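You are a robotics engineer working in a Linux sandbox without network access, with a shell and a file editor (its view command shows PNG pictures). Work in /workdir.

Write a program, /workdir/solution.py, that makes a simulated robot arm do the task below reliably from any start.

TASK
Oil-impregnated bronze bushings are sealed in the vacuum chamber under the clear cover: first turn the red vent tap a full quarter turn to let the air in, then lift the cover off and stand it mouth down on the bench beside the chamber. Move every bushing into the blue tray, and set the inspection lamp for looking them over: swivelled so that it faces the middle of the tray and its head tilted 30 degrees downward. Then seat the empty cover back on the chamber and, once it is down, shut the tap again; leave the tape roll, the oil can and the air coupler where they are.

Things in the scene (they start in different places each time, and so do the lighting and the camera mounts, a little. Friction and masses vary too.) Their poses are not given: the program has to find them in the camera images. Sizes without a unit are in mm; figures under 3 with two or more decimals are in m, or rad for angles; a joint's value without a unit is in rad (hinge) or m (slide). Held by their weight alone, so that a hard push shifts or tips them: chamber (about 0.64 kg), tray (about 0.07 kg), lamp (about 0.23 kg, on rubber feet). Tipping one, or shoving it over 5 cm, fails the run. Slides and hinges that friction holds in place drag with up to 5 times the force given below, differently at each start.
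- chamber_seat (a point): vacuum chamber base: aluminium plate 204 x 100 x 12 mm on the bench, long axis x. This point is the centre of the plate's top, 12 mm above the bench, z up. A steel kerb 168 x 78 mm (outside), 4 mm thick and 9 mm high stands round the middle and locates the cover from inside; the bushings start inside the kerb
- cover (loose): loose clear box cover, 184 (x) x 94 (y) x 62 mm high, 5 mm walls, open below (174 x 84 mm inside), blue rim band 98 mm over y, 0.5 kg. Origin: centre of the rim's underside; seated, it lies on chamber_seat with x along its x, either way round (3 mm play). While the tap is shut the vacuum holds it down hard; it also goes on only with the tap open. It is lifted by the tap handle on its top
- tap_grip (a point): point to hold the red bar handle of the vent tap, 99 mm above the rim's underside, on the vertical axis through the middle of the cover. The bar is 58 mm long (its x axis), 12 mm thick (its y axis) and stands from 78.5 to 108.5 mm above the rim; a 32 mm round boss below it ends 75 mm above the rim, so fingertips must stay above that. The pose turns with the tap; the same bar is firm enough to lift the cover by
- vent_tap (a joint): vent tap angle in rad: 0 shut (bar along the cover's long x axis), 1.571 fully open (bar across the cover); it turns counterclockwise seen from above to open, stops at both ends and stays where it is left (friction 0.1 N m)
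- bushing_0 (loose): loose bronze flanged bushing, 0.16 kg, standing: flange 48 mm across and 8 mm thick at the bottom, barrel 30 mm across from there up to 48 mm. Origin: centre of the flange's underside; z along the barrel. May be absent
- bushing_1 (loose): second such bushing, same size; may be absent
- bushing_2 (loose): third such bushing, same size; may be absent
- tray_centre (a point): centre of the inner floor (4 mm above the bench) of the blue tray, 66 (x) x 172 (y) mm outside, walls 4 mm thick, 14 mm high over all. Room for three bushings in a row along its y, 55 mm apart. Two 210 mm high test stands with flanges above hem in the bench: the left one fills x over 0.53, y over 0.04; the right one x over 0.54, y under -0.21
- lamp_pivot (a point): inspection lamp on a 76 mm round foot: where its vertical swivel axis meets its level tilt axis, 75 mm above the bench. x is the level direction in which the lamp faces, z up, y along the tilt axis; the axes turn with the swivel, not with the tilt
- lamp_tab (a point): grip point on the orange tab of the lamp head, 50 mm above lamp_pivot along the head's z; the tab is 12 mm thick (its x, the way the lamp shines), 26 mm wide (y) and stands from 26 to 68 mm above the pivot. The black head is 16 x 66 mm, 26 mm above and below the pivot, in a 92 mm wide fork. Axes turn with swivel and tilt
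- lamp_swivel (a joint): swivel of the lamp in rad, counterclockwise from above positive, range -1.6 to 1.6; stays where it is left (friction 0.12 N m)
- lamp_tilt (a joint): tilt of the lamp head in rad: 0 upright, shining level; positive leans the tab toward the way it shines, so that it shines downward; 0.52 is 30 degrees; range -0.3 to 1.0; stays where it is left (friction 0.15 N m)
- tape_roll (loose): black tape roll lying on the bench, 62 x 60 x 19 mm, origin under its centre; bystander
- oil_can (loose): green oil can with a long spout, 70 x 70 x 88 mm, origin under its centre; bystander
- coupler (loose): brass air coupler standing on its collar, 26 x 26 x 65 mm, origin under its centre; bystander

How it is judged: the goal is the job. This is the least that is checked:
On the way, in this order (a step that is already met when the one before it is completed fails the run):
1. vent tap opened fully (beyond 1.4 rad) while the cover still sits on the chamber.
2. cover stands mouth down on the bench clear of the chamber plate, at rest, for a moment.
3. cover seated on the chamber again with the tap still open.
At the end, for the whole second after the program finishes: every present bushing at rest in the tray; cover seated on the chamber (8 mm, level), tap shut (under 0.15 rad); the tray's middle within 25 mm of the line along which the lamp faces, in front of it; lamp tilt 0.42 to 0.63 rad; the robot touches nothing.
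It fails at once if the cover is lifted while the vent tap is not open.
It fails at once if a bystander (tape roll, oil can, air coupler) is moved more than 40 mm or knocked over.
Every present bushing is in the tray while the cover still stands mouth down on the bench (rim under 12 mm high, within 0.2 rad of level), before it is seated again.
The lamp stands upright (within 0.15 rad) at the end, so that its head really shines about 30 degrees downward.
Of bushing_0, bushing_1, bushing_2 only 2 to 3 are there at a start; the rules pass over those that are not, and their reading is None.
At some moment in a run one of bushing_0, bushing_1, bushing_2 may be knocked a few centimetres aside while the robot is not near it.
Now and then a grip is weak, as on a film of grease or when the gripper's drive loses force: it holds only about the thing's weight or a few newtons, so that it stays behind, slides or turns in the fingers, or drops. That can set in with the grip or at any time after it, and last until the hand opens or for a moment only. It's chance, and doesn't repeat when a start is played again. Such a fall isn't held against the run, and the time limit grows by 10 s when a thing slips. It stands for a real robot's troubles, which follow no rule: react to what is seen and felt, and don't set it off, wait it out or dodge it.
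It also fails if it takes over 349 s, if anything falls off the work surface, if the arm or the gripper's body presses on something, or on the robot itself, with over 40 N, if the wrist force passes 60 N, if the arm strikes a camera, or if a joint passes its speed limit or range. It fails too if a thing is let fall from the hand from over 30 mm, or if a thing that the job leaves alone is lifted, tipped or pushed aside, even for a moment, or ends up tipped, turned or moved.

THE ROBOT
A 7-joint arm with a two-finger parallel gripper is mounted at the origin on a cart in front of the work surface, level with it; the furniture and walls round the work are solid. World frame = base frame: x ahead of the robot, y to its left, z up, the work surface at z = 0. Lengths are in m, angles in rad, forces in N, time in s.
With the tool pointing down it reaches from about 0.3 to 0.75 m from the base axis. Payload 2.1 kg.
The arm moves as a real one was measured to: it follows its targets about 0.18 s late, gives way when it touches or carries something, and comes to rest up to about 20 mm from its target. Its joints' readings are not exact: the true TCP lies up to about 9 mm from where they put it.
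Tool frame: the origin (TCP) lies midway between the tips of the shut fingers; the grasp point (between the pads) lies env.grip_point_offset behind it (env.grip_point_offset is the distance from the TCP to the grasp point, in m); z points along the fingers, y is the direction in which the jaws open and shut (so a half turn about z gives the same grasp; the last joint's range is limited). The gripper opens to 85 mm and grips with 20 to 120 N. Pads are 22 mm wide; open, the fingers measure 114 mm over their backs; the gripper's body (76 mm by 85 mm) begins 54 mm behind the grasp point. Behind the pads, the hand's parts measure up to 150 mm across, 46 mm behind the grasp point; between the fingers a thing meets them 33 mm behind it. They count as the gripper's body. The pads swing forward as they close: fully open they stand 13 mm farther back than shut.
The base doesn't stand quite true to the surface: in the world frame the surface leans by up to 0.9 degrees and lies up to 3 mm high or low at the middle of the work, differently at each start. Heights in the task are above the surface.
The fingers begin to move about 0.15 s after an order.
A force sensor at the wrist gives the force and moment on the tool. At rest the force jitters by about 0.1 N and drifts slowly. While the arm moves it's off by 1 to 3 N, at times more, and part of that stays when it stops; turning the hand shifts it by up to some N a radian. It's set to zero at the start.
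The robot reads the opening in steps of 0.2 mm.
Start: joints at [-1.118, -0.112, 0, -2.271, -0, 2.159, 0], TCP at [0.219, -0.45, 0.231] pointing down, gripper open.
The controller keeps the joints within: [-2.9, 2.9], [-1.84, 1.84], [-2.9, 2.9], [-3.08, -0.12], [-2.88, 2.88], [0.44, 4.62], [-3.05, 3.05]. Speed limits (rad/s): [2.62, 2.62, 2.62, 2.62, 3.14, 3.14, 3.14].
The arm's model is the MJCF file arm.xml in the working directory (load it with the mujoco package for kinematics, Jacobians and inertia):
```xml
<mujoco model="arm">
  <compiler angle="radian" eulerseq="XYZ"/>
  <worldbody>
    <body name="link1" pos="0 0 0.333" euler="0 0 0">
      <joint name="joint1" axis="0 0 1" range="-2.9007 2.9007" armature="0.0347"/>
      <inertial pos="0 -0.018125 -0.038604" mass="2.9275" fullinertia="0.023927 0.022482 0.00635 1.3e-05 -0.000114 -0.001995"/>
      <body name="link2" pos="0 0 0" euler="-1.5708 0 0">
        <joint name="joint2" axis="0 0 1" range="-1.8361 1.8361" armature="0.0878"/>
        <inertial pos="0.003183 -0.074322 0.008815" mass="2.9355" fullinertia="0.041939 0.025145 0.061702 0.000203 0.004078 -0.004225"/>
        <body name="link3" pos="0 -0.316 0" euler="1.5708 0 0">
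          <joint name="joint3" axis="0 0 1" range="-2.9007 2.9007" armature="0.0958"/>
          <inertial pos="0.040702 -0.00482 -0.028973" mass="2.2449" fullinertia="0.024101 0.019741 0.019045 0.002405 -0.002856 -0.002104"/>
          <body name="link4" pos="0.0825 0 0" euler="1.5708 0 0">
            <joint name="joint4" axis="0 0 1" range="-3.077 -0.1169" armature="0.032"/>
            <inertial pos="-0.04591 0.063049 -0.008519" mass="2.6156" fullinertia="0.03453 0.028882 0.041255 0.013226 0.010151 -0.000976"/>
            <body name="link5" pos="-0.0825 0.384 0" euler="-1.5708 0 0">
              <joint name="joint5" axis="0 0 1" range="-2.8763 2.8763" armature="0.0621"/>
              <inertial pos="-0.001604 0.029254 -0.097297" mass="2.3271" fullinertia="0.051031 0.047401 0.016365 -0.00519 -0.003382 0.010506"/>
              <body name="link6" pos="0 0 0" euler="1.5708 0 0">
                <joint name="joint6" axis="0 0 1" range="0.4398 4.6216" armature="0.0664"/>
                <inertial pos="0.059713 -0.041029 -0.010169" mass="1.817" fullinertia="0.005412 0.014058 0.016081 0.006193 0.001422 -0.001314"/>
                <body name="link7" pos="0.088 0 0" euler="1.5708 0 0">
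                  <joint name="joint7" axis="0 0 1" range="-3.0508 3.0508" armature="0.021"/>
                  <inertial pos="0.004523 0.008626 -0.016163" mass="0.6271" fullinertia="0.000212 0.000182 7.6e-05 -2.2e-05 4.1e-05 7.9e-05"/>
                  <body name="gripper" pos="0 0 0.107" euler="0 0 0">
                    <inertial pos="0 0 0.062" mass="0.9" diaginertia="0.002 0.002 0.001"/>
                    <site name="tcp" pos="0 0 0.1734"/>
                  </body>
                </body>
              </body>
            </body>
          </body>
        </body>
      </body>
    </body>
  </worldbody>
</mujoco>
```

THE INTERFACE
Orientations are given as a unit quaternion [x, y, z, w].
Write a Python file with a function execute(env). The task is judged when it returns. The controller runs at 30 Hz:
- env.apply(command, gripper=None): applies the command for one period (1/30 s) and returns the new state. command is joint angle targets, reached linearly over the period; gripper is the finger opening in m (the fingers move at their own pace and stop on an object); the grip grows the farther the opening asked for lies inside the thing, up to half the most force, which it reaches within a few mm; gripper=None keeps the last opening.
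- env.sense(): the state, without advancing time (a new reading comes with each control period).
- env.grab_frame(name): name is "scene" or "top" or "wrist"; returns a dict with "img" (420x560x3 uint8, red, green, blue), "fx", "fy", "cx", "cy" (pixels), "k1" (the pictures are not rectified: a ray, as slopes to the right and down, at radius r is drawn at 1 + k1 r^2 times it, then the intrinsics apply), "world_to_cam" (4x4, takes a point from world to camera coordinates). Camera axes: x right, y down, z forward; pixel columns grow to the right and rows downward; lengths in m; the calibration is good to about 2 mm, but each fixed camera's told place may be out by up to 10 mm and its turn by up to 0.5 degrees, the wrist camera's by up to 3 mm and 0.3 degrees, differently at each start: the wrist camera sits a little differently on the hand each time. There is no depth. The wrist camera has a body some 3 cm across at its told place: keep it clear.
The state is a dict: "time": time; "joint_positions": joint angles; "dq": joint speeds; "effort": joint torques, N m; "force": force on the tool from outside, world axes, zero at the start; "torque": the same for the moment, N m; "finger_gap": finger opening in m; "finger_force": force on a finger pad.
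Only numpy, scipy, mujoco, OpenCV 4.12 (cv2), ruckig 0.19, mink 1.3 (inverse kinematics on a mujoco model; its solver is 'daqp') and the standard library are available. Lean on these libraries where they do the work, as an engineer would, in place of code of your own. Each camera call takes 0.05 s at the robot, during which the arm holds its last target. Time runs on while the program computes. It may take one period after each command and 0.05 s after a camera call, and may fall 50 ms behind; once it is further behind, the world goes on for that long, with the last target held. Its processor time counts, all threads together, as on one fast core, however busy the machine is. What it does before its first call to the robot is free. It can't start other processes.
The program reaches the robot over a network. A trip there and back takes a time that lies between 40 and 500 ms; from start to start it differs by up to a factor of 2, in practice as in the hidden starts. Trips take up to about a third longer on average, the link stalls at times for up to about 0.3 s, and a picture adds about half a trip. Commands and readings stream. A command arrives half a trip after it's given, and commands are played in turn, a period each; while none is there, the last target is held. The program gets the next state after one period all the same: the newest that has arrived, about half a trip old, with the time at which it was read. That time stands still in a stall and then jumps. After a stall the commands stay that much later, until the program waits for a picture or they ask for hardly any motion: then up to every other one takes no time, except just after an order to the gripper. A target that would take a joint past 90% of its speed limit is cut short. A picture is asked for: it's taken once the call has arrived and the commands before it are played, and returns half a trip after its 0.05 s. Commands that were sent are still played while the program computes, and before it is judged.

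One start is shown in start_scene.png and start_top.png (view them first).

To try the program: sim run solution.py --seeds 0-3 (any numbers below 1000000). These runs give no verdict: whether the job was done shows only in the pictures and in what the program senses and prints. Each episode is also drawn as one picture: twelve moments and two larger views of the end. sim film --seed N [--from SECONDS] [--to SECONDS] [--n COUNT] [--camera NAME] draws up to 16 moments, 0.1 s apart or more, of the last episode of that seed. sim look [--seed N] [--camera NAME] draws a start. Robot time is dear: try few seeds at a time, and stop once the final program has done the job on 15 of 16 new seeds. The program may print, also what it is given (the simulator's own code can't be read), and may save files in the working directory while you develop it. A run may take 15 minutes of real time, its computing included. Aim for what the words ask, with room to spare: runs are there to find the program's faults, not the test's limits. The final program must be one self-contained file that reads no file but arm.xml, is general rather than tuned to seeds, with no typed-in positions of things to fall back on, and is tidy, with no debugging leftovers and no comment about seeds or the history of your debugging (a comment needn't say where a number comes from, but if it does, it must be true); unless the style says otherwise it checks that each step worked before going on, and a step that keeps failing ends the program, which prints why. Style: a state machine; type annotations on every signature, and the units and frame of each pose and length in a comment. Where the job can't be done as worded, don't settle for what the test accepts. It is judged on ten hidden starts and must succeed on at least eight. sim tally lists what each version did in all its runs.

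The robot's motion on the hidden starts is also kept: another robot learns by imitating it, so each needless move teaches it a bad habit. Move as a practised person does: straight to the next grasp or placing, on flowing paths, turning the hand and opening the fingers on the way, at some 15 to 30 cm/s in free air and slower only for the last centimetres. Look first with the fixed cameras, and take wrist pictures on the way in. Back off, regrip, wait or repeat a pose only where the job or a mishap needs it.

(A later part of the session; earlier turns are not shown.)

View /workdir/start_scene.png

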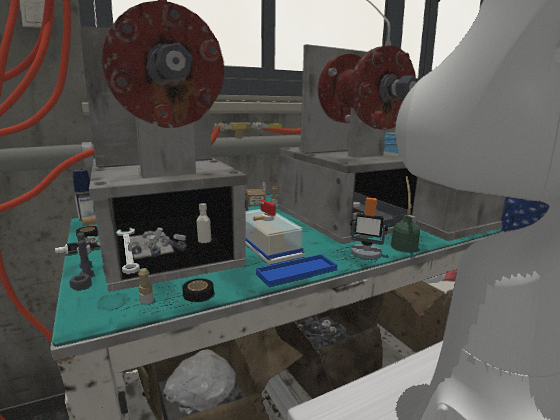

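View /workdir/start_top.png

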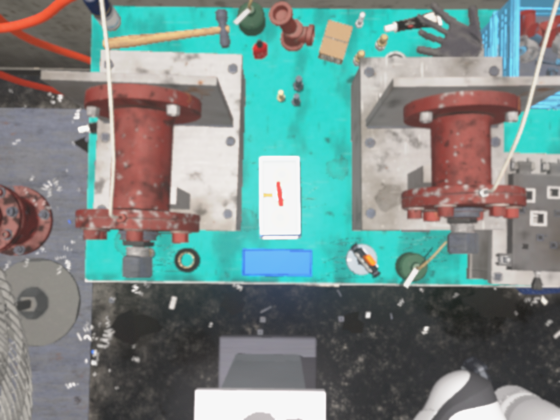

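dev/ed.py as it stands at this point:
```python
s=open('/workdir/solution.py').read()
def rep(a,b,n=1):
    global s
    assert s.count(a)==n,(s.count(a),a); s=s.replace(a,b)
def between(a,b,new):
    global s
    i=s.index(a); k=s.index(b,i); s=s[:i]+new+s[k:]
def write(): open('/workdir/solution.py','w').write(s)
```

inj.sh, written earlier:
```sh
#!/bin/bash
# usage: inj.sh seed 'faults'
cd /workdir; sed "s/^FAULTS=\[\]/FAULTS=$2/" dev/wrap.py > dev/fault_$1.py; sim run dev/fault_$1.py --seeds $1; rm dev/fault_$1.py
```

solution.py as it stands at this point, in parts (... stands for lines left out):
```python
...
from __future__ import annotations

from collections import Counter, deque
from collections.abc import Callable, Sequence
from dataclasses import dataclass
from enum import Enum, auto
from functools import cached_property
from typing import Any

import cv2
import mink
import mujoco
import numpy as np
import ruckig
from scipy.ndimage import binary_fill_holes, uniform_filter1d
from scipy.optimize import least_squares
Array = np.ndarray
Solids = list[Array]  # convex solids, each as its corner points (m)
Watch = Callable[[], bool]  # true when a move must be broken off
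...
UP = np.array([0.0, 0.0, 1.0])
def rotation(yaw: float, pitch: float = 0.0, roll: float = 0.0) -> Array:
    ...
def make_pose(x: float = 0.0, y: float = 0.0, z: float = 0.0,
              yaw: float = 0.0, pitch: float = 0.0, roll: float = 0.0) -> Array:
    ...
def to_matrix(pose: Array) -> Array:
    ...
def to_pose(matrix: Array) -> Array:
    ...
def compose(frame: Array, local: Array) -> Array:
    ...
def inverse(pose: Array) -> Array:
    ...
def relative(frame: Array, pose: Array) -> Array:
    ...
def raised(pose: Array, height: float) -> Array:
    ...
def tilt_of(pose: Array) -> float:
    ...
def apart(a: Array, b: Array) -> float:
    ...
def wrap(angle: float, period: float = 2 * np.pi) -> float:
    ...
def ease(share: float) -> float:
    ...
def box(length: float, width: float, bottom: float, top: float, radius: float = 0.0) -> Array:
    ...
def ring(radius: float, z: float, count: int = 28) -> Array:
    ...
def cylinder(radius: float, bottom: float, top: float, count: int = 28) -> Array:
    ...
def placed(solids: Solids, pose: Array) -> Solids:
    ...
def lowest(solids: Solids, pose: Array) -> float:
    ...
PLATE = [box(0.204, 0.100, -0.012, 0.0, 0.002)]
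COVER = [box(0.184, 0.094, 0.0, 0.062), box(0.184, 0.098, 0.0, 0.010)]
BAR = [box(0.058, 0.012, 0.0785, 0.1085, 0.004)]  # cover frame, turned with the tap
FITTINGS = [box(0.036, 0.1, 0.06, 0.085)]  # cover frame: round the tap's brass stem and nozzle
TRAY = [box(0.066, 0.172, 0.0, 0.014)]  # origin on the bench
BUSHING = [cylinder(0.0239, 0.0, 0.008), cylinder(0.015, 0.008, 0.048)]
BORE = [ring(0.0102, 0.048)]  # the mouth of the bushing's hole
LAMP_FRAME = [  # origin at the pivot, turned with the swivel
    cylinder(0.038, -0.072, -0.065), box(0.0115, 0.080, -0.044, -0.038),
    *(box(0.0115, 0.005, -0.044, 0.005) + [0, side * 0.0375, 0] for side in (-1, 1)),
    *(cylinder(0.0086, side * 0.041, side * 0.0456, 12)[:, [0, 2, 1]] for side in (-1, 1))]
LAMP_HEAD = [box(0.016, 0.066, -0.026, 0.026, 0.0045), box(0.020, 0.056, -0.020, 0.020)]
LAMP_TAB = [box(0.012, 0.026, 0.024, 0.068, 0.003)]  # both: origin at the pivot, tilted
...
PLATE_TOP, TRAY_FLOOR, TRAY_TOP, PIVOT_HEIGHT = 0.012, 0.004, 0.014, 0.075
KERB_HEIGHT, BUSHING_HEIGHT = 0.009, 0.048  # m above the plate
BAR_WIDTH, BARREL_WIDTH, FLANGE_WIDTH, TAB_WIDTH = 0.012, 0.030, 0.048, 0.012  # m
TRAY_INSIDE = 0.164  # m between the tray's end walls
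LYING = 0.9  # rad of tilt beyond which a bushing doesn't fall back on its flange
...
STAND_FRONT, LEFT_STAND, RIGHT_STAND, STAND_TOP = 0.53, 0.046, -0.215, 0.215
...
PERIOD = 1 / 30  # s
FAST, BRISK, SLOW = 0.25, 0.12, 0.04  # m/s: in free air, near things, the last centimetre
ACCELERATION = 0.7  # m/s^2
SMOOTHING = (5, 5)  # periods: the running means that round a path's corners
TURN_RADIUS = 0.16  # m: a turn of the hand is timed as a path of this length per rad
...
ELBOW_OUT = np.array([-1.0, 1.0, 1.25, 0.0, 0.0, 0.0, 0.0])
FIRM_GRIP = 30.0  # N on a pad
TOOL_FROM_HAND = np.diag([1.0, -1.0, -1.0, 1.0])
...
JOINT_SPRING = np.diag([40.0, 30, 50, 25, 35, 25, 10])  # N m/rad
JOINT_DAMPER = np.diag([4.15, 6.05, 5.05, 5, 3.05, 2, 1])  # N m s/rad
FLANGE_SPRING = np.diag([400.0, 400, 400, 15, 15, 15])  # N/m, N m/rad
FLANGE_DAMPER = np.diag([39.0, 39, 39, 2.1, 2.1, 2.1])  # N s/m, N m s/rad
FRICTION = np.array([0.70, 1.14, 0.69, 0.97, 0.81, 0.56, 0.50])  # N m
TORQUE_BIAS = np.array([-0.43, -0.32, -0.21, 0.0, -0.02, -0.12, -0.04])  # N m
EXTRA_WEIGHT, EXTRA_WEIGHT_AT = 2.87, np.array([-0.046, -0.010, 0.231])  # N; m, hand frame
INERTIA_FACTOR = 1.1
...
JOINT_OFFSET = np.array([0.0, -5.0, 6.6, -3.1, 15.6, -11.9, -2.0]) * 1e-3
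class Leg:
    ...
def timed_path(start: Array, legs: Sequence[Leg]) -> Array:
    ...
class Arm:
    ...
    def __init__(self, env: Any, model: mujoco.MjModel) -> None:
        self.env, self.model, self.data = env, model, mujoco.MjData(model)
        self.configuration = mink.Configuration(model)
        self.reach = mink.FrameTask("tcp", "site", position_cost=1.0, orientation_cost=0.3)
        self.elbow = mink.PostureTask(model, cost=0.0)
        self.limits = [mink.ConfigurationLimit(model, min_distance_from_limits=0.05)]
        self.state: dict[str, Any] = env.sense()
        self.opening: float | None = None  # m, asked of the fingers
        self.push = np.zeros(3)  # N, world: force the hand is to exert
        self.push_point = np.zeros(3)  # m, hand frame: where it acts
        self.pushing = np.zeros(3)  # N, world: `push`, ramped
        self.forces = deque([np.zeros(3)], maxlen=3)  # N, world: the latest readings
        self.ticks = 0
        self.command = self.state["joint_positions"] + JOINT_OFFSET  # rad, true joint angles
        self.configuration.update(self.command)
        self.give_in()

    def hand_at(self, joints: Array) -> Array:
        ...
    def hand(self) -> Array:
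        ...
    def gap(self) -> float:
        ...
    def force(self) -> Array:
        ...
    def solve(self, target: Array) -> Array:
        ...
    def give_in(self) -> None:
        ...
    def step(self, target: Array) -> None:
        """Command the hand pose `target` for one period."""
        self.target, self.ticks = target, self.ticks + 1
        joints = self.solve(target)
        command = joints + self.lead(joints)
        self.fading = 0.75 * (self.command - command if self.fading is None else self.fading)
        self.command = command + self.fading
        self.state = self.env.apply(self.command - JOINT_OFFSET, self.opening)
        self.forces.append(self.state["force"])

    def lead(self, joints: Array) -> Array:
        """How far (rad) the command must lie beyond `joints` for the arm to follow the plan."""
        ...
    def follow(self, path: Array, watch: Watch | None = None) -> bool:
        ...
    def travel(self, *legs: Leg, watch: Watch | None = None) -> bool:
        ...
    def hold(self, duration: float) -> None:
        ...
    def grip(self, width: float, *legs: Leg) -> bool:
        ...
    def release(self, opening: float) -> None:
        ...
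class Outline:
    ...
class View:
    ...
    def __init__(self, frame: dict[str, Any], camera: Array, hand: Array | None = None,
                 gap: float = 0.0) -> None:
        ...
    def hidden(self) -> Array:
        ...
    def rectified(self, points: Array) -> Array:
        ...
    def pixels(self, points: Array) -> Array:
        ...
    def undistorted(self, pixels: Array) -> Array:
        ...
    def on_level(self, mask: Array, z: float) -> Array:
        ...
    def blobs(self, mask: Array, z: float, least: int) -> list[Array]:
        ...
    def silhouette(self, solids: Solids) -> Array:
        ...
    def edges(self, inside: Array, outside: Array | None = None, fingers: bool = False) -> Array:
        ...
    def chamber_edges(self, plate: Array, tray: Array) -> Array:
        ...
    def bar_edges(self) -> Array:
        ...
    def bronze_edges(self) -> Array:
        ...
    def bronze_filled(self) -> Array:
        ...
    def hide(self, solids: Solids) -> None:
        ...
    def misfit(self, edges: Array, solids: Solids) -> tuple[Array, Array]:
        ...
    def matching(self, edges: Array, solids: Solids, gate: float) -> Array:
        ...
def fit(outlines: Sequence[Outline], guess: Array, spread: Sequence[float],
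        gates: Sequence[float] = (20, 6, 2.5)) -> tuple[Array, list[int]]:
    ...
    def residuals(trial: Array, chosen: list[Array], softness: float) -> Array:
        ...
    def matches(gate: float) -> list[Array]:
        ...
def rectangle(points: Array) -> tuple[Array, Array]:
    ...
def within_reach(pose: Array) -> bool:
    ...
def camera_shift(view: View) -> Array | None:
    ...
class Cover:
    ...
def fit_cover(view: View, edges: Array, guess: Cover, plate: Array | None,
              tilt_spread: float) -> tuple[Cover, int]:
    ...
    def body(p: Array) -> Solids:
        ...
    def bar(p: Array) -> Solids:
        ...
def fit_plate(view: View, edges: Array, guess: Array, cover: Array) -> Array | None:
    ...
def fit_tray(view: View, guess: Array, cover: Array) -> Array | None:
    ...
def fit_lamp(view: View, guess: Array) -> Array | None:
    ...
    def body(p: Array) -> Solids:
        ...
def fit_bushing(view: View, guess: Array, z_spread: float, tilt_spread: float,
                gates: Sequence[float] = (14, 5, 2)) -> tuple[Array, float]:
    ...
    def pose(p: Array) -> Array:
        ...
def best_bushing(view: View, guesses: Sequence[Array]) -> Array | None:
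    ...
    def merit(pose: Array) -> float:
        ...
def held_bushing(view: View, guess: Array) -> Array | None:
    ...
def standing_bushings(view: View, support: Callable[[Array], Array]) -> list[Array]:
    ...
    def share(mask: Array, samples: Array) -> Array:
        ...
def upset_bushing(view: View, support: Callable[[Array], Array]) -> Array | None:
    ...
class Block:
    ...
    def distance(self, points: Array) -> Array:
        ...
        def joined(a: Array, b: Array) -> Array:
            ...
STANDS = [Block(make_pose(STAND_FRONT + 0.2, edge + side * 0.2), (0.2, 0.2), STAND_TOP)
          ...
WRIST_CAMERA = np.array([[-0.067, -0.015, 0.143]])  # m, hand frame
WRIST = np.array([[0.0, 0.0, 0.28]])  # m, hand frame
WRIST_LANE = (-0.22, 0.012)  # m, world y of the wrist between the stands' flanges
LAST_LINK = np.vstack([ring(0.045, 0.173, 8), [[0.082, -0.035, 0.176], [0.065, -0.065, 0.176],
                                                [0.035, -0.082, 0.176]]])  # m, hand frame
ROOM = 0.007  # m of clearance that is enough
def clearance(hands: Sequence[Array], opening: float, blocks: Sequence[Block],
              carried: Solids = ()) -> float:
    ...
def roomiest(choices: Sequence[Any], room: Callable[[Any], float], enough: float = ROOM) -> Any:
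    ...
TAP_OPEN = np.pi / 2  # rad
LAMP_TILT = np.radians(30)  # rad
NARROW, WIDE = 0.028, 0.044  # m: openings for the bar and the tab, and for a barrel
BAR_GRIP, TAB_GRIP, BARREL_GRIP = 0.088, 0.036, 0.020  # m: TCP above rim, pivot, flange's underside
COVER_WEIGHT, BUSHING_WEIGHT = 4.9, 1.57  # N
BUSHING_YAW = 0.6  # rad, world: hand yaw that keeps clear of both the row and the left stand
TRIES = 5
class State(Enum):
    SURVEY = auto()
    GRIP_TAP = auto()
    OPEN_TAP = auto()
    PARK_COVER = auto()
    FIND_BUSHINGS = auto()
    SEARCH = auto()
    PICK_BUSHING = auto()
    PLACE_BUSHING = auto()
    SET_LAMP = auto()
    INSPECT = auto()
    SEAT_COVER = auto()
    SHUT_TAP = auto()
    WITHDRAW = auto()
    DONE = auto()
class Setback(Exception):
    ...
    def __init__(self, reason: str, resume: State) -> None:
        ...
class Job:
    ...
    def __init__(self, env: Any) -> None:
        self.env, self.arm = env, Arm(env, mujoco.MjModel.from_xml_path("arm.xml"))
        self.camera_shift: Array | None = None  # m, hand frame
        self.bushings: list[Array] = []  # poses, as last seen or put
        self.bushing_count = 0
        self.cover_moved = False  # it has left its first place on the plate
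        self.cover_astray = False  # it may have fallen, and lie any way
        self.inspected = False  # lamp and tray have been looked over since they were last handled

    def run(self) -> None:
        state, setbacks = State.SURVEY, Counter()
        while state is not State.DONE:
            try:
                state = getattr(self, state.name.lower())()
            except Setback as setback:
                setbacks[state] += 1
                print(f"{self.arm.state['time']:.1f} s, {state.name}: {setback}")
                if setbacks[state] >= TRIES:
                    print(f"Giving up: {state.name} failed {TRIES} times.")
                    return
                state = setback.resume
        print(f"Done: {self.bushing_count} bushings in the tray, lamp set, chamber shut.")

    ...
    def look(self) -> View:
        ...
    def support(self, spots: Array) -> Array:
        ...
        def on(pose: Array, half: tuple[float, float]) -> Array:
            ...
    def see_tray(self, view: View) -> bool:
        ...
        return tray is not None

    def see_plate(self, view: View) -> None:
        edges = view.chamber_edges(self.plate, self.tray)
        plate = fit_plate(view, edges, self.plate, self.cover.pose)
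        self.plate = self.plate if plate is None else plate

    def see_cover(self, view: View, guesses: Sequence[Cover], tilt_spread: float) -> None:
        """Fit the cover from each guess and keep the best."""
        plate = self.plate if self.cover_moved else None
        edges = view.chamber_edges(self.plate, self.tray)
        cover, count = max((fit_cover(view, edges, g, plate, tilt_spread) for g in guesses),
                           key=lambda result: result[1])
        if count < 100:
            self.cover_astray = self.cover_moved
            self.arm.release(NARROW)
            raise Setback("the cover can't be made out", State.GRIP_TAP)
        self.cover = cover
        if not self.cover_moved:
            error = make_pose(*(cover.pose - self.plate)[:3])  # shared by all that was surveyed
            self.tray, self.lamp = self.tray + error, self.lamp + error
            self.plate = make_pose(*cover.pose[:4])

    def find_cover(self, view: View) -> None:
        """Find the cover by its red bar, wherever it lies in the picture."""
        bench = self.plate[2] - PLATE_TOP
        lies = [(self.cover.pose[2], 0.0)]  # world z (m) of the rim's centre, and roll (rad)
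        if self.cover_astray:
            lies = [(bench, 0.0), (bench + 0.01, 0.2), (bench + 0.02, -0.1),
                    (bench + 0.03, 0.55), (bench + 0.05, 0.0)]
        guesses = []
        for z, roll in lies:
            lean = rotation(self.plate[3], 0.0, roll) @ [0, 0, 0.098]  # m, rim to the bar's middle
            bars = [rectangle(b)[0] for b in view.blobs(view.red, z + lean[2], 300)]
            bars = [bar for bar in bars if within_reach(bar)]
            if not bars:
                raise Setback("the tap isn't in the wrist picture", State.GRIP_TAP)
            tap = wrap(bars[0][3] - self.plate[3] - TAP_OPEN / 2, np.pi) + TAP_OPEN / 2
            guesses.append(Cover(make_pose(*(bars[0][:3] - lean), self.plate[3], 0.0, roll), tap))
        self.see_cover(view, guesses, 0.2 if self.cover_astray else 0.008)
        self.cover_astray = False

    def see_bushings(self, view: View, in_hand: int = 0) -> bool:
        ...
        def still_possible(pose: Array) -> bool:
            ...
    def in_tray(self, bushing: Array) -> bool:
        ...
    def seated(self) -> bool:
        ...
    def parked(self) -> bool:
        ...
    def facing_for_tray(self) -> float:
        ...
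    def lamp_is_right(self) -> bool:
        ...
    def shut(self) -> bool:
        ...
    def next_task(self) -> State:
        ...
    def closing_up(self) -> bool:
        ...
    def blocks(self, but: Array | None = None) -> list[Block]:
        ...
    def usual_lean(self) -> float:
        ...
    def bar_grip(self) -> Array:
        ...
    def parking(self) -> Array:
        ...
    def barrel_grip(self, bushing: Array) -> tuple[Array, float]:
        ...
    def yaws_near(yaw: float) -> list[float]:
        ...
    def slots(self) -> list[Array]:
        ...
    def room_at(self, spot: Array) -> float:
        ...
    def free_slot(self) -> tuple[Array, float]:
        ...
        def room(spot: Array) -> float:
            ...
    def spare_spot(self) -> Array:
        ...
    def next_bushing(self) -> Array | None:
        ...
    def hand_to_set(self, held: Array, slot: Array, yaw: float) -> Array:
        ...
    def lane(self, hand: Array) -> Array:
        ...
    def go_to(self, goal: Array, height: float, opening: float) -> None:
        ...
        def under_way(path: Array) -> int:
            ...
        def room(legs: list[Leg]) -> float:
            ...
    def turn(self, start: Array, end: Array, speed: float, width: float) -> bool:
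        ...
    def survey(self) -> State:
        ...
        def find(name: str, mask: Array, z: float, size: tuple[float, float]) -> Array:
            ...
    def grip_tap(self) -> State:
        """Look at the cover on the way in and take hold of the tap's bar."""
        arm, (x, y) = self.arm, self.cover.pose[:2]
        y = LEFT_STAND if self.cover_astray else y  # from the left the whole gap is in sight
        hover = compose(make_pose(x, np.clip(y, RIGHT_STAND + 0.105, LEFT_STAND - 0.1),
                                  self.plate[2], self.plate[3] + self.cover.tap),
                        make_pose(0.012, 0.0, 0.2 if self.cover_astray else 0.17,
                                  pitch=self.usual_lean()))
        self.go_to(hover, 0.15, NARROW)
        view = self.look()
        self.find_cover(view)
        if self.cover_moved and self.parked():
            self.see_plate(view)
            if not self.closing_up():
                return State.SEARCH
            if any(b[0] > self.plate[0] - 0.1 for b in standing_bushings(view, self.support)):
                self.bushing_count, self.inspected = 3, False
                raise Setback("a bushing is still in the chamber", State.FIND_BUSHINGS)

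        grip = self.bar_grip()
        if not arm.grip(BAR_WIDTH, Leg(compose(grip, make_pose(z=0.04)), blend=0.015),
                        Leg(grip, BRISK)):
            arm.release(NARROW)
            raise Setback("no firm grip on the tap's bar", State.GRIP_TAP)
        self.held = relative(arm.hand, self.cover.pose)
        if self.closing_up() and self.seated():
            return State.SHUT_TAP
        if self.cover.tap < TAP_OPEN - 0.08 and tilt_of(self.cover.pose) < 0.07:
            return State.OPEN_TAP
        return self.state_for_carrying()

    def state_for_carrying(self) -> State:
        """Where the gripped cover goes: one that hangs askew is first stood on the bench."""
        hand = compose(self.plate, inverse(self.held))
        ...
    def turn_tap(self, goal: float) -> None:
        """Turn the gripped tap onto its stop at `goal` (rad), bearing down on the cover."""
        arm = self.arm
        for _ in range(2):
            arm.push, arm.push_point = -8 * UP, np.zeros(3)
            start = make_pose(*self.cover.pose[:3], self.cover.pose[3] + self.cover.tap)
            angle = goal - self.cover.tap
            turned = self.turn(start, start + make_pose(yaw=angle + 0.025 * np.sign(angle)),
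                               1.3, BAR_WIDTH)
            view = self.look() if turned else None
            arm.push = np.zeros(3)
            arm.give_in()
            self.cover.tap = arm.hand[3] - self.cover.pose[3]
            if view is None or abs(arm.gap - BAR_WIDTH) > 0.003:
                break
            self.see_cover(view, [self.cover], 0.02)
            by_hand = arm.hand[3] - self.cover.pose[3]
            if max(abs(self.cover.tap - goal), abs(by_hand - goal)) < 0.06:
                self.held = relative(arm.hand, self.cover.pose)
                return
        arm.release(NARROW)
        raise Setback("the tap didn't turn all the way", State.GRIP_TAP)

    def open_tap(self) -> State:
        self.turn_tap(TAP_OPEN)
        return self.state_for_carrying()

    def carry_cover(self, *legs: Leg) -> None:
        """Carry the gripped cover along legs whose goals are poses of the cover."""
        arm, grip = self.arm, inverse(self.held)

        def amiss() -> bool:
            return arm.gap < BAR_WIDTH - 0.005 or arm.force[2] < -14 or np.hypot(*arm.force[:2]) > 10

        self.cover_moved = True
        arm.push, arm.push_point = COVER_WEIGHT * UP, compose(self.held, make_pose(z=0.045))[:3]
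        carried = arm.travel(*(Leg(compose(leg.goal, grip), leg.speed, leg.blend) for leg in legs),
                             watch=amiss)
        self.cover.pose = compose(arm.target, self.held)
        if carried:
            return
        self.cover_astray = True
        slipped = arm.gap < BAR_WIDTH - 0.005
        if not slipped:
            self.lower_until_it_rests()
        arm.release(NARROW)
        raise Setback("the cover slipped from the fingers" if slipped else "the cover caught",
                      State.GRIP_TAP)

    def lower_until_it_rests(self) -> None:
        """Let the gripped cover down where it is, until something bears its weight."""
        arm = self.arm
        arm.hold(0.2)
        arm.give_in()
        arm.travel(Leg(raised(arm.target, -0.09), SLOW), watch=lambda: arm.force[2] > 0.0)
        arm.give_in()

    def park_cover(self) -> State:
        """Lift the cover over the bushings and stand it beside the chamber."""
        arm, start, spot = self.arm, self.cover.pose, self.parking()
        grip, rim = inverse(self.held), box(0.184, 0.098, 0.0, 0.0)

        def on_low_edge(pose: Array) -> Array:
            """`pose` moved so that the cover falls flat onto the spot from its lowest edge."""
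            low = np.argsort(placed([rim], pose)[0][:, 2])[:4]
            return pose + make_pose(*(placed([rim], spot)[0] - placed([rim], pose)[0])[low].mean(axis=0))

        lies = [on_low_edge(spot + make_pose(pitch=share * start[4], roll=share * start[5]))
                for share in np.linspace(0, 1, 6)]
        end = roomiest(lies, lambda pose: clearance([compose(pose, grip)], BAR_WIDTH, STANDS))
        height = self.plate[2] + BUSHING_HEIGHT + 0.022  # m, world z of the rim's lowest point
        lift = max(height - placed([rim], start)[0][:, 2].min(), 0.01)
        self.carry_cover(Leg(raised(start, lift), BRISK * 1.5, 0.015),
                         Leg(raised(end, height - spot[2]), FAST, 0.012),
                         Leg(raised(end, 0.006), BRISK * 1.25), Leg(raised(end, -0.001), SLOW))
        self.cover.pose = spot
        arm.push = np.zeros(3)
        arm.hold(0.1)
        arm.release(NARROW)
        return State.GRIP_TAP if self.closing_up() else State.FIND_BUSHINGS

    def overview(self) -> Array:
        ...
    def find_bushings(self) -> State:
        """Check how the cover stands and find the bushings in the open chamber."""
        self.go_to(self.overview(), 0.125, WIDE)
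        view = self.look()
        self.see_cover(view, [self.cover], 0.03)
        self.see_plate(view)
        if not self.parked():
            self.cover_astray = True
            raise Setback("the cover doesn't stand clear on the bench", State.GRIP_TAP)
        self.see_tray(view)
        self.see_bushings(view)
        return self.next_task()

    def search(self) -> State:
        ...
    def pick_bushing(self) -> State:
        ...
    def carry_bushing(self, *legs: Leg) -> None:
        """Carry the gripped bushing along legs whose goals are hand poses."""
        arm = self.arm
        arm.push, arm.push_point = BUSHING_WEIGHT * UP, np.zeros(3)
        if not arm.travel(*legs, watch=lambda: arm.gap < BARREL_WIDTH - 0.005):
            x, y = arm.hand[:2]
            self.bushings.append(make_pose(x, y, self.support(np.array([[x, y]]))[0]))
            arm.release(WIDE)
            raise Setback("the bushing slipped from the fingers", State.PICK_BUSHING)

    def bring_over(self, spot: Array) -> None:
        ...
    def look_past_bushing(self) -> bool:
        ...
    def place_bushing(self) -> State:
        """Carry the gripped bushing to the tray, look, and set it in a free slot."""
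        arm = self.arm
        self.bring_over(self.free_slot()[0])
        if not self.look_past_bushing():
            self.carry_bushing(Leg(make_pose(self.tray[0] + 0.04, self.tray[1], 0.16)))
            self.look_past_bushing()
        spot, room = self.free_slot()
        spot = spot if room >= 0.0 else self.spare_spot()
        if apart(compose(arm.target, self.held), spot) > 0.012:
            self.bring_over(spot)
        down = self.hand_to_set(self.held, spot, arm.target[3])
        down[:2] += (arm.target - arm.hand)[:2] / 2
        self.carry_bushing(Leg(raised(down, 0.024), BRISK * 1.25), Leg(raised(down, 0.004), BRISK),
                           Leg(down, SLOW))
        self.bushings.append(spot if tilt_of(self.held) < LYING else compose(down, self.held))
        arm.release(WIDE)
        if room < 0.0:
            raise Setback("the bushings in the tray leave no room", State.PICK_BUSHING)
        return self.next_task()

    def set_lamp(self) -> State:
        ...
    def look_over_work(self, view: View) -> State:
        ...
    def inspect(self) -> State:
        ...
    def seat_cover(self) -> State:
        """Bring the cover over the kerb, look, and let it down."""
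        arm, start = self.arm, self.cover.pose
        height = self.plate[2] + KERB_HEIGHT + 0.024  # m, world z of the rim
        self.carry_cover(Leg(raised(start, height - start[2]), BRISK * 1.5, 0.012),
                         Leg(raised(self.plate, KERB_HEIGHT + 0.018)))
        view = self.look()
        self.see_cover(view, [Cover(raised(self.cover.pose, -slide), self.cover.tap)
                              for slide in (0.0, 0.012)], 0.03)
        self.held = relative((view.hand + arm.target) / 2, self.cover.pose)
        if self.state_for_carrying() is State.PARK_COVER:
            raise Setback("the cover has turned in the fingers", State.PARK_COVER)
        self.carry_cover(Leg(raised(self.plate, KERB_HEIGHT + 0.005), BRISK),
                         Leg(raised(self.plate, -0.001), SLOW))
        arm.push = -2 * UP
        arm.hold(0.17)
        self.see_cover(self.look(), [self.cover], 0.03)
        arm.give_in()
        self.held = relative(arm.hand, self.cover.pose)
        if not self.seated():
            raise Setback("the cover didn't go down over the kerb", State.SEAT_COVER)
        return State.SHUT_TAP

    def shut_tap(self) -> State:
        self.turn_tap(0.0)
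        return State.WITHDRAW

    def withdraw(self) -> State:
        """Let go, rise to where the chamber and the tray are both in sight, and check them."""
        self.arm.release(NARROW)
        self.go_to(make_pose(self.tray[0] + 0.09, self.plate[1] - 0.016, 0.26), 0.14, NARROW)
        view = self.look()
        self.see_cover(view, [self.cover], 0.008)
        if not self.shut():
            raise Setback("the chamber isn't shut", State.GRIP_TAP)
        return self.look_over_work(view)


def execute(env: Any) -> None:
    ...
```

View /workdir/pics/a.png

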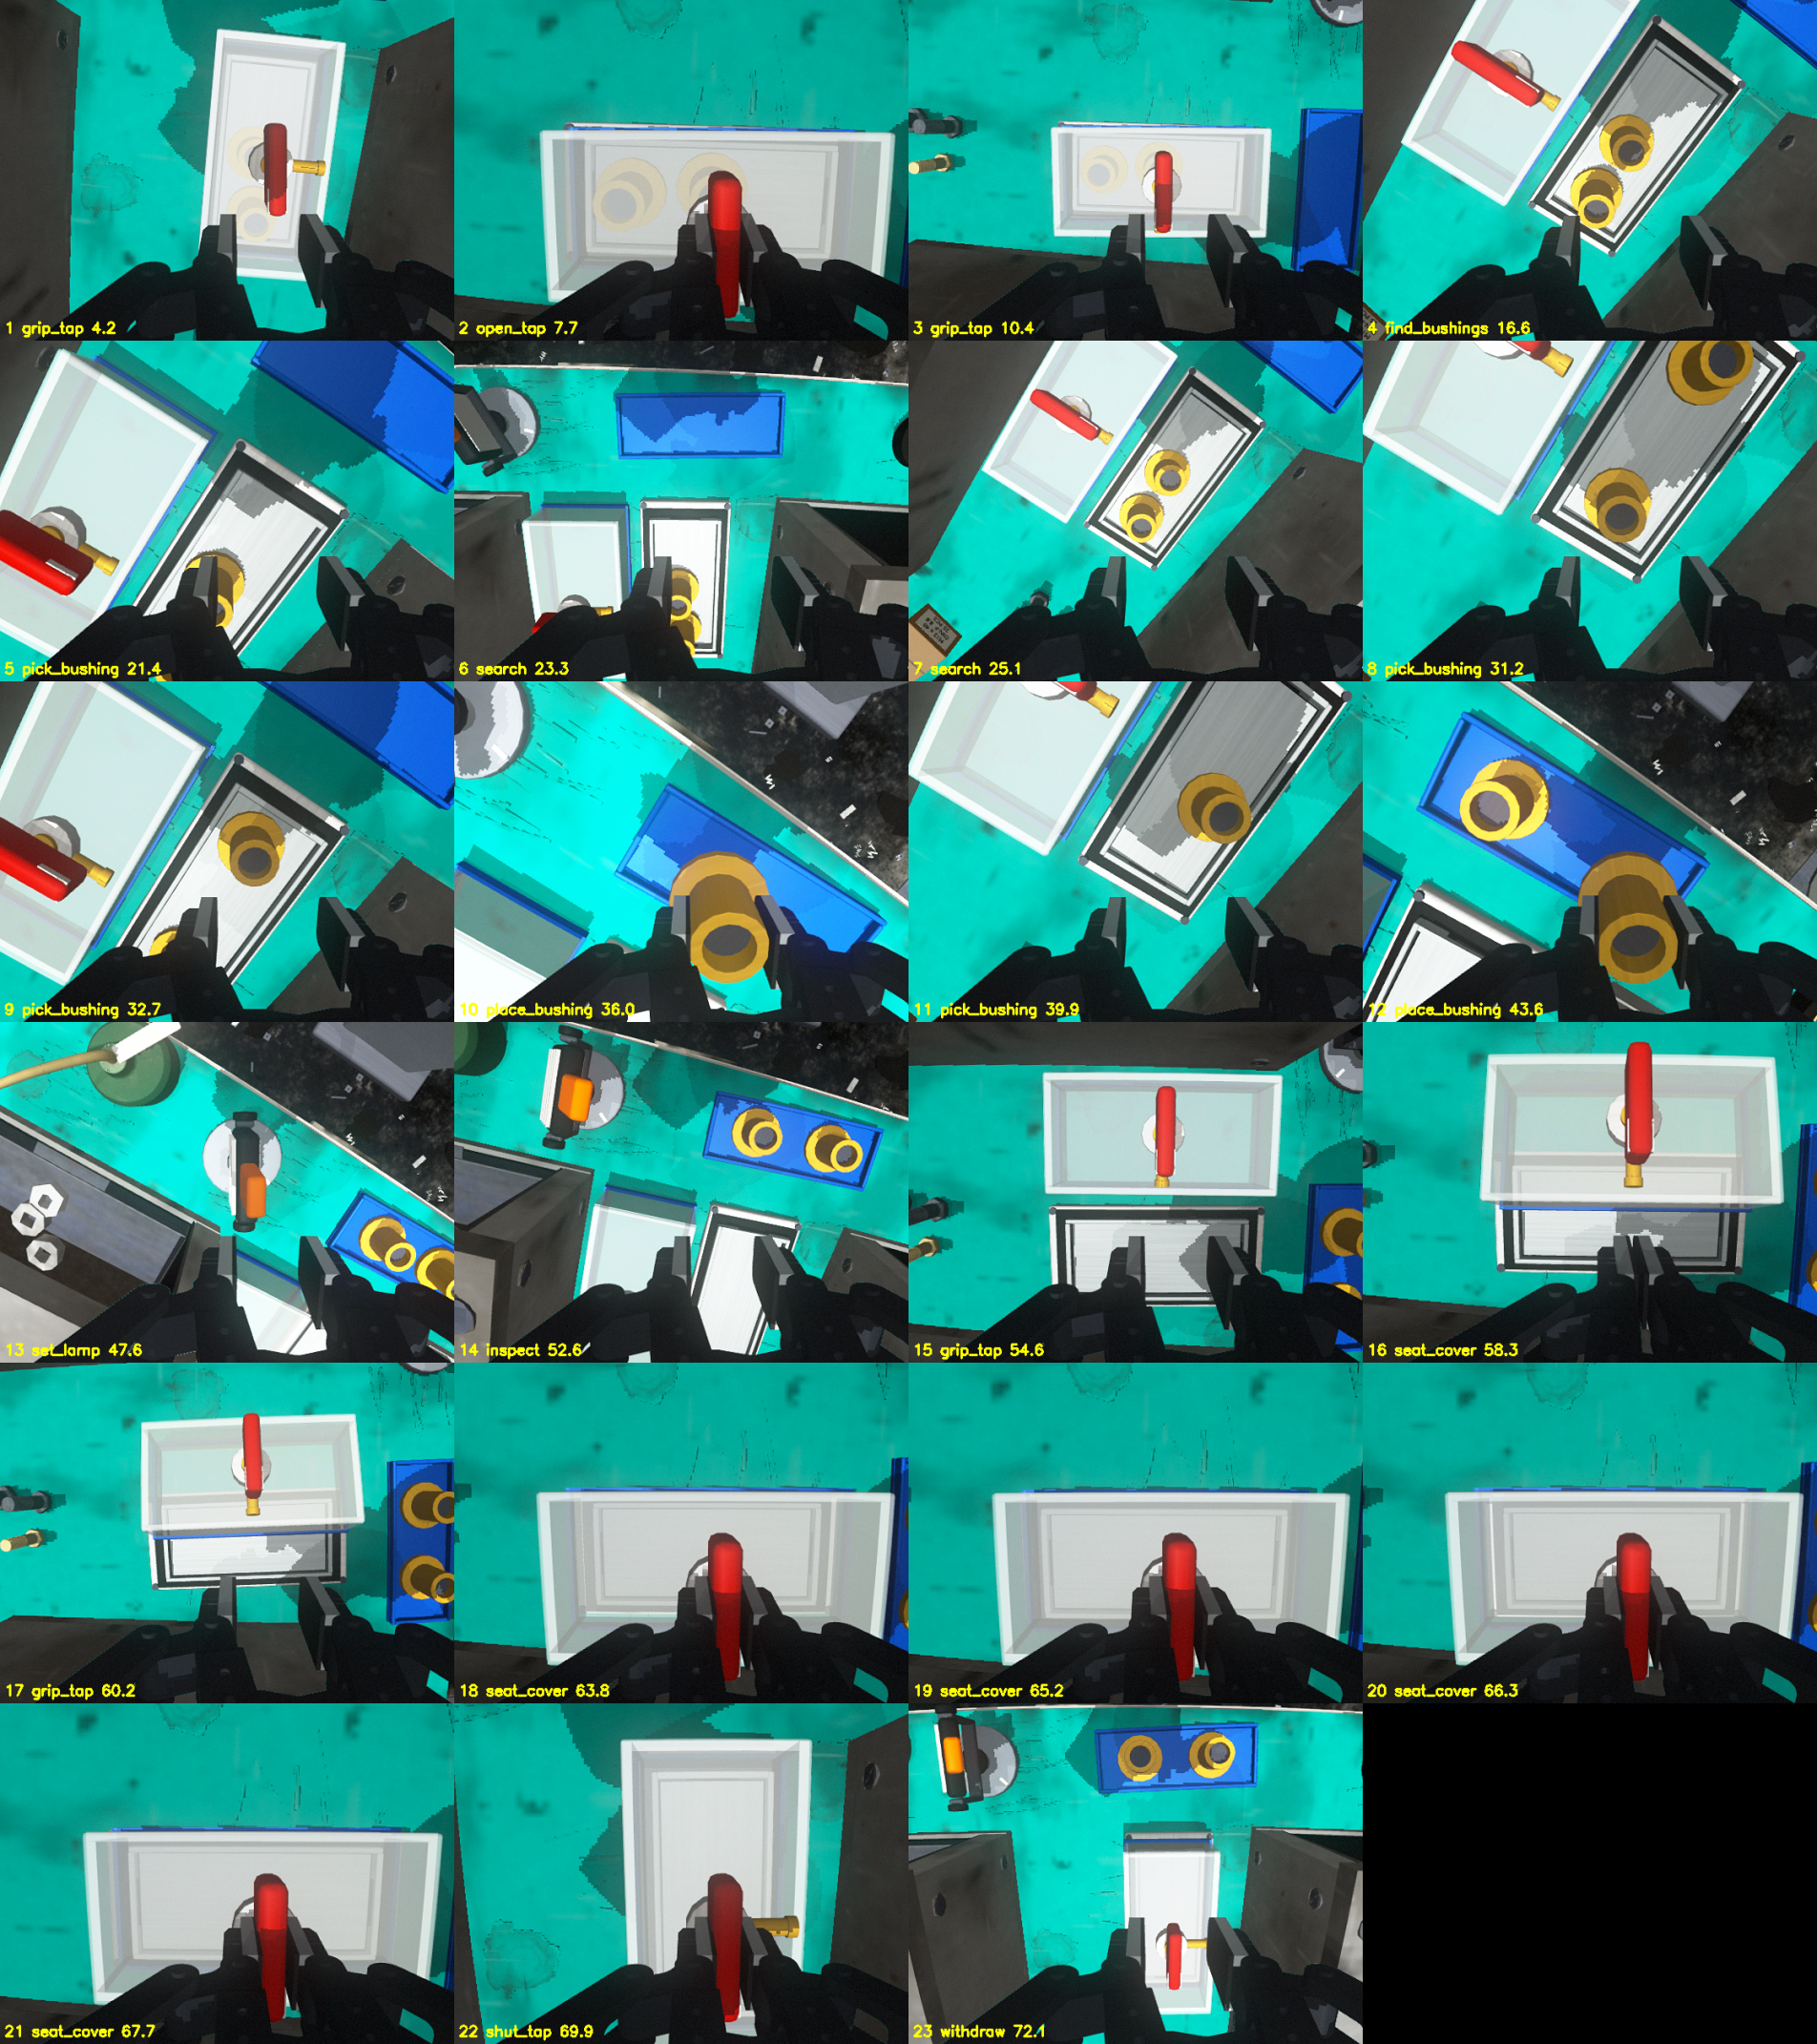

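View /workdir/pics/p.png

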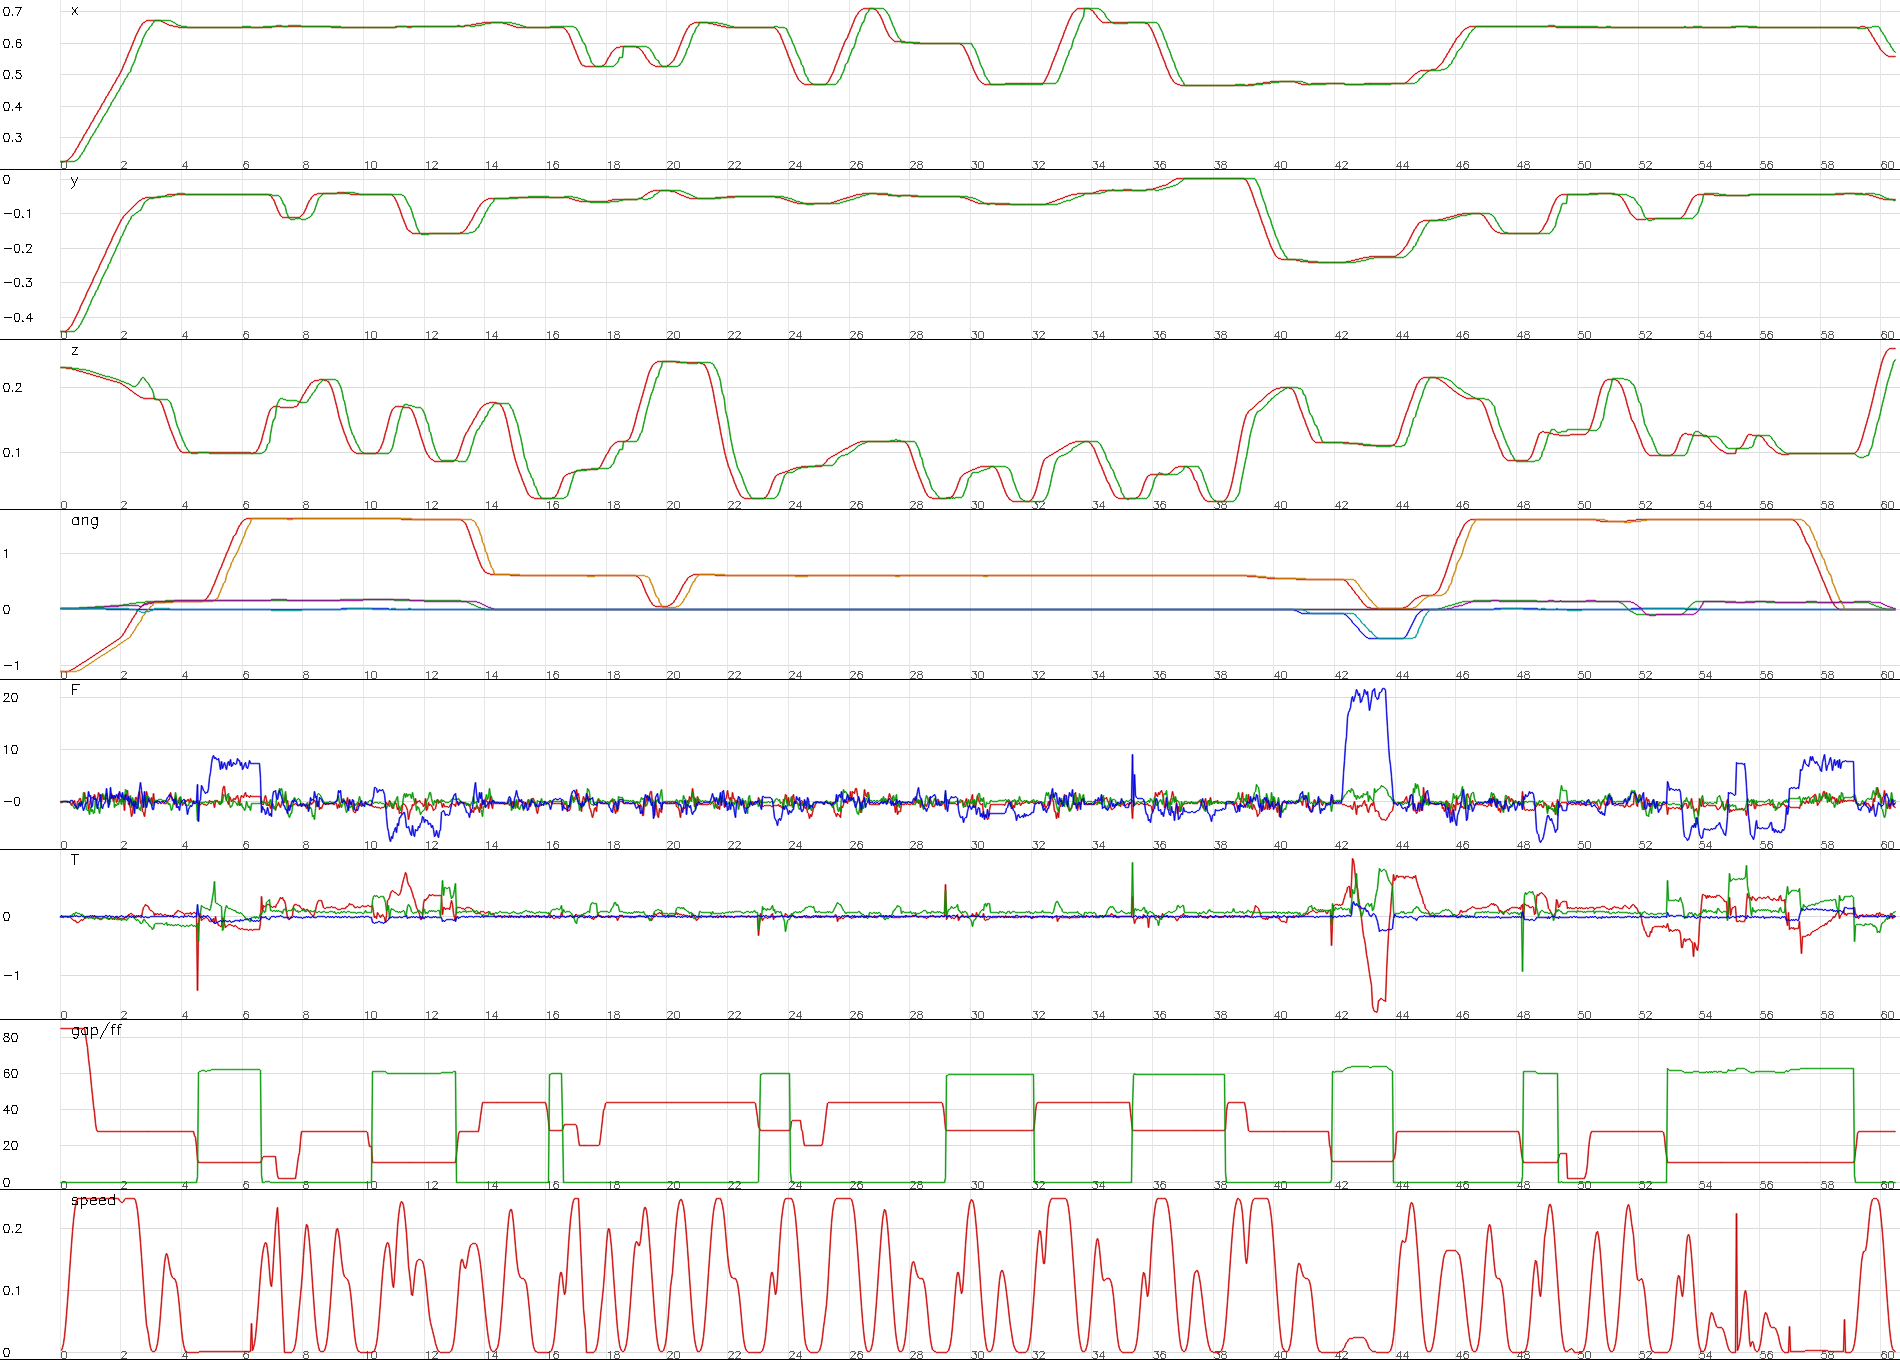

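```bash
cd /workdir/dev; cat > edit10.py <<'E'
from ed import *
rep('''        self.ticks = 0
''','''        self.touched = self.state["joint_positions"]  # rad, as read when the pads last pressed
        self.ticks = 0
''')
rep('''        self.forces.append(self.state["force"])
''','''        self.forces.append(self.state["force"])
        if self.state["finger_force"] > 0.5:
            self.touched = self.state["joint_positions"]
''')
rep('''            x, y = arm.hand[:2]
            self.bushings.append''','''            x, y = arm.hand_at(arm.touched + JOINT_OFFSET)[:2]
            self.bushings.append''')
rep('''"the bushing slipped from the fingers", State.PICK_BUSHING''','''"the bushing slipped from the fingers", self.next_task()''')
rep('''        down[:2] += (arm.target - arm.hand)[:2] / 2
''','')
rep("relative((view.hand + arm.target) / 2, self.cover.pose)","relative(view.hand, self.cover.pose)")
between('''        if carried:
            return''','''    def park_cover(''','''        self.check_cover_is_held()
        if not carried:
            arm.hold(0.2)
            arm.give_in()
            arm.travel(Leg(raised(arm.target, -0.09), SLOW), watch=lambda: arm.force[2] > -1.0)
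            arm.give_in()
            self.let_go_of_cover("the cover caught on something")

    def check_cover_is_held(self) -> None:
        if self.arm.gap < BAR_WIDTH - 0.005:
            self.let_go_of_cover("the cover slipped from the fingers")

    def let_go_of_cover(self, reason: str) -> NoReturn:
        """Open the fingers and start over with finding the cover."""
        self.cover_astray = self.cover_moved
        self.arm.release(NARROW)
        raise Setback(reason, State.GRIP_TAP)

''')
rep("from typing import Any","from typing import Any, NoReturn")
between('''    def see_cover(''','''    def find_cover(''','''    def see_cover(self, view: View, guesses: Sequence[Cover], tilt_spread: float) -> bool:
        """Fit the cover from each guess and keep the best; tell if it was made out."""
        plate = self.plate if self.cover_moved else None
        edges = view.chamber_edges(self.plate, self.tray)
        cover, count = max((fit_cover(view, edges, g, plate, tilt_spread) for g in guesses),
                           key=lambda result: result[1])
        if count < 100:
            return False
        self.cover = cover
        if not self.cover_moved:
            error = make_pose(*(cover.pose - self.plate)[:3])  # shared by all that was surveyed
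            self.tray, self.lamp = self.tray + error, self.lamp + error
            self.plate = make_pose(*cover.pose[:4])
        return True

''')
rep('''            if not bars:
                raise Setback("the tap isn't in the wrist picture", State.GRIP_TAP)
''','''            if not bars:
                self.let_go_of_cover("the tap isn't in the wrist picture")
''')
rep('''        self.see_cover(view, guesses, 0.2 if self.cover_astray else 0.008)
''','''        if not self.see_cover(view, guesses, 0.2 if self.cover_astray else 0.008):
            self.let_go_of_cover("the cover can't be made out")
''')
rep('''        if self.cover_moved and self.parked():
            self.see_plate(view)
''','''        if self.cover_moved and not self.seated():
            self.see_plate(view)
        if self.parked():
''')
rep('''            if view is None or abs(arm.gap - BAR_WIDTH) > 0.003:
                break
            self.see_cover(view, [self.cover], 0.02)
''','''            if (view is None or abs(arm.gap - BAR_WIDTH) > 0.003
                    or not self.see_cover(view, [self.cover], 0.02)):
                break
''')
rep('''        self.see_cover(view, [self.cover], 0.03)
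        self.see_plate(view)
        if not self.parked():
            self.cover_astray = True
            raise Setback("the cover doesn't stand clear on the bench", State.GRIP_TAP)
''','''        if not self.see_cover(view, [self.cover], 0.03) or not self.parked():
            self.let_go_of_cover("the cover doesn't stand clear on the bench")
        self.see_plate(view)
''')
between('''        view = self.look()
        self.see_cover(view, [Cover(raised''','''    def shut_tap(''','''        view = self.look()
        self.check_cover_is_held()
        slid = [Cover(raised(self.cover.pose, -slide), self.cover.tap) for slide in (0.0, 0.012)]
        if not self.see_cover(view, slid, 0.03):
            raise Setback("the cover can't be made out in the hand", State.PARK_COVER)
        self.held = relative(view.hand, self.cover.pose)
        if self.state_for_carrying() is State.PARK_COVER:
            raise Setback("the cover has turned in the fingers", State.PARK_COVER)

        self.carry_cover(Leg(raised(self.plate, KERB_HEIGHT + 0.005), BRISK),
                         Leg(raised(self.plate, -0.001), SLOW))
        arm.push = -2 * UP
        arm.hold(0.17)
        view = self.look()
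        arm.give_in()
        self.check_cover_is_held()
        if not self.see_cover(view, [self.cover], 0.03):
            self.let_go_of_cover("the cover can't be made out")
        self.held = relative(view.hand, self.cover.pose)
        if not self.seated():  # every other time, uncover the plate to measure it again
            raise Setback("the cover didn't go down over the kerb",
                          (State.SEAT_COVER, State.PARK_COVER)[self.setbacks[State.SEAT_COVER] % 2])
        return State.SHUT_TAP

''')
rep('''        self.see_cover(view, [self.cover], 0.008)
        if not self.shut():
''','''        if not self.see_cover(view, [self.cover], 0.008) or not self.shut():
''')
rep("        state, setbacks = State.SURVEY, Counter()\n","        state = State.SURVEY\n")
rep("setbacks[state]","self.setbacks[state]",2)
rep('''since they were last handled
''','''since they were last handled
        self.setbacks: Counter[State] = Counter()
''')
write()
E
python edit10.py; (./inj.sh 10 "[('park_cover',0,26,10,0.016),('place_bushing',0,32,10,0.034)]" &  ./inj.sh 11 "[('park_cover',0,33,10,0.016),('place_bushing',0,39,10,0.034)]"; wait) ; python rep.py 2
```

```text
seed 10: ran (52.7 s, 1.63 s of it while the program computed)
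  peaks (forces smoothed over 0.04 s; joint_speed as a share of its limit): {'wrist_N': 16.09, 'joint_speed': 0.61}
  printed:
    10.0 s, PARK_COVER: the cover slipped from the fingers
    18.6 s, PLACE_BUSHING: the bushing slipped from the fingers
    19.8 s, PICK_BUSHING: a bushing has gone from its place
    27.3 s, SEARCH: a bushing is nowhere to be seen
    33.1 s, SEARCH: a bushing is nowhere to be seen
    39.2 s, SEARCH: a bushing is nowhere to be seen
    45.1 s, SEARCH: a bushing is nowhere to be seen
    51.2 s, SEARCH: a bushing is nowhere to be seen
    Giving up: SEARCH failed 5 times.
    data/run_1799222494162.pkl shift [-0.0026  0.0025  0.001 ]
seed 10 drawn, picture: /workdir/pics/film_41_10.png
1 run
seed 11: ran (63.39 s, 2.29 s of it while the program computed)
  peaks (forces smoothed over 0.04 s; joint_speed as a share of its limit): {'wrist_N': 22.07, 'joint_speed': 0.55}
  printed:
    9.8 s, PARK_COVER: the cover slipped from the fingers
    18.5 s, PLACE_BUSHING: the bushing slipped from the fingers
    60.3 s, WITHDRAW: a bushing has gone from the tray
    Done: 3 bushings in the tray, lamp set, chamber shut.
    data/run_1799222523709.pkl shift [-0.0029 -0.0002 -0.0002]
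seed 11 drawn, picture: /workdir/pics/film_42_11.png
1 run
1799222494162.pkl grip_t:9/3 open_t:10/3 park_c:8/4 grip_t:4/3 search:2/3 pick_b:5/3 place_:3/3 pick_b:2/2 search:8/41 search:3/16 search:4/12 search:4/30 search:2/12
   track rms [2.1 2.7 0.7 5.4 4.5 2.2] max [ 5.3  6.5  2.1 11.7 10.5  6.3]
   stand clr grip_t:23 open_t:13 park_c:13 grip_t:10 search:10 pick_b:28 place_:30 pick_b:74 search:34 search:39 search:29 search:33 search:29
   bush [[206.0, 7.7, 10.1, 0.01], [254.2, 5.0, 9.9, 0.01]] cover [  -8.7 -116.2  -14.3  170.4    2.5   10.6] tap 1.566
   lamp aim 0.716 tilt 0.000 moved  tray [[0.462, -0.0347]] [ 0.4576 -0.0353] plate [ 0.6543 -0.0461  0.0129 -0.0339] [ 0.6541 -0.0457  0.0139 -0.0352]
1799222523709.pkl grip_t:5/4 open_t:10/3 park_c:23/4 grip_t:14/5 search:2/3 pick_b:7/3 place_:4/3 pick_b:3/3 place_:4/3 pick_b:32/12 place_:11/2 pick_b:6/3 place_:4/3 set_la:23/4 inspec:3/4 grip_t:10/5 seat_c:6/3 shut_t:10/2 withdr:8/3 search:1/2
   track rms [0.6 0.9 0.7 3.3 1.5 1.6] max [1.4 1.9 1.9 7.5 3.7 4.2]
   stand clr grip_t:17 open_t:15 park_c:15 grip_t:17 search:17 pick_b:10 place_:12 pick_b:18 place_:20 pick_b:8 place_:16 pick_b:16 place_:15 set_la:16 inspec:32 grip_t:10 seat_c:11 shut_t:16 withdr:20 search:67
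   bush [[-0.9, -0.5, 1.7, 0.01], [-0.4, 52.7, 1.5, 0.01], [-0.7, -32.4, 25.5, 1.77]] cover [  2.7   0.6  -1.  -29.1  -3.1  -6.6] tap -0.001
   lamp aim 0.011 tilt 0.528 moved [-0.2  0.3 -0.7] tray [[0.4641, -0.06]] [ 0.4658 -0.0711] plate [ 0.6211 -0.0393  0.0089 -0.0484] [ 0.6205 -0.0394  0.0096 -0.0431]
```

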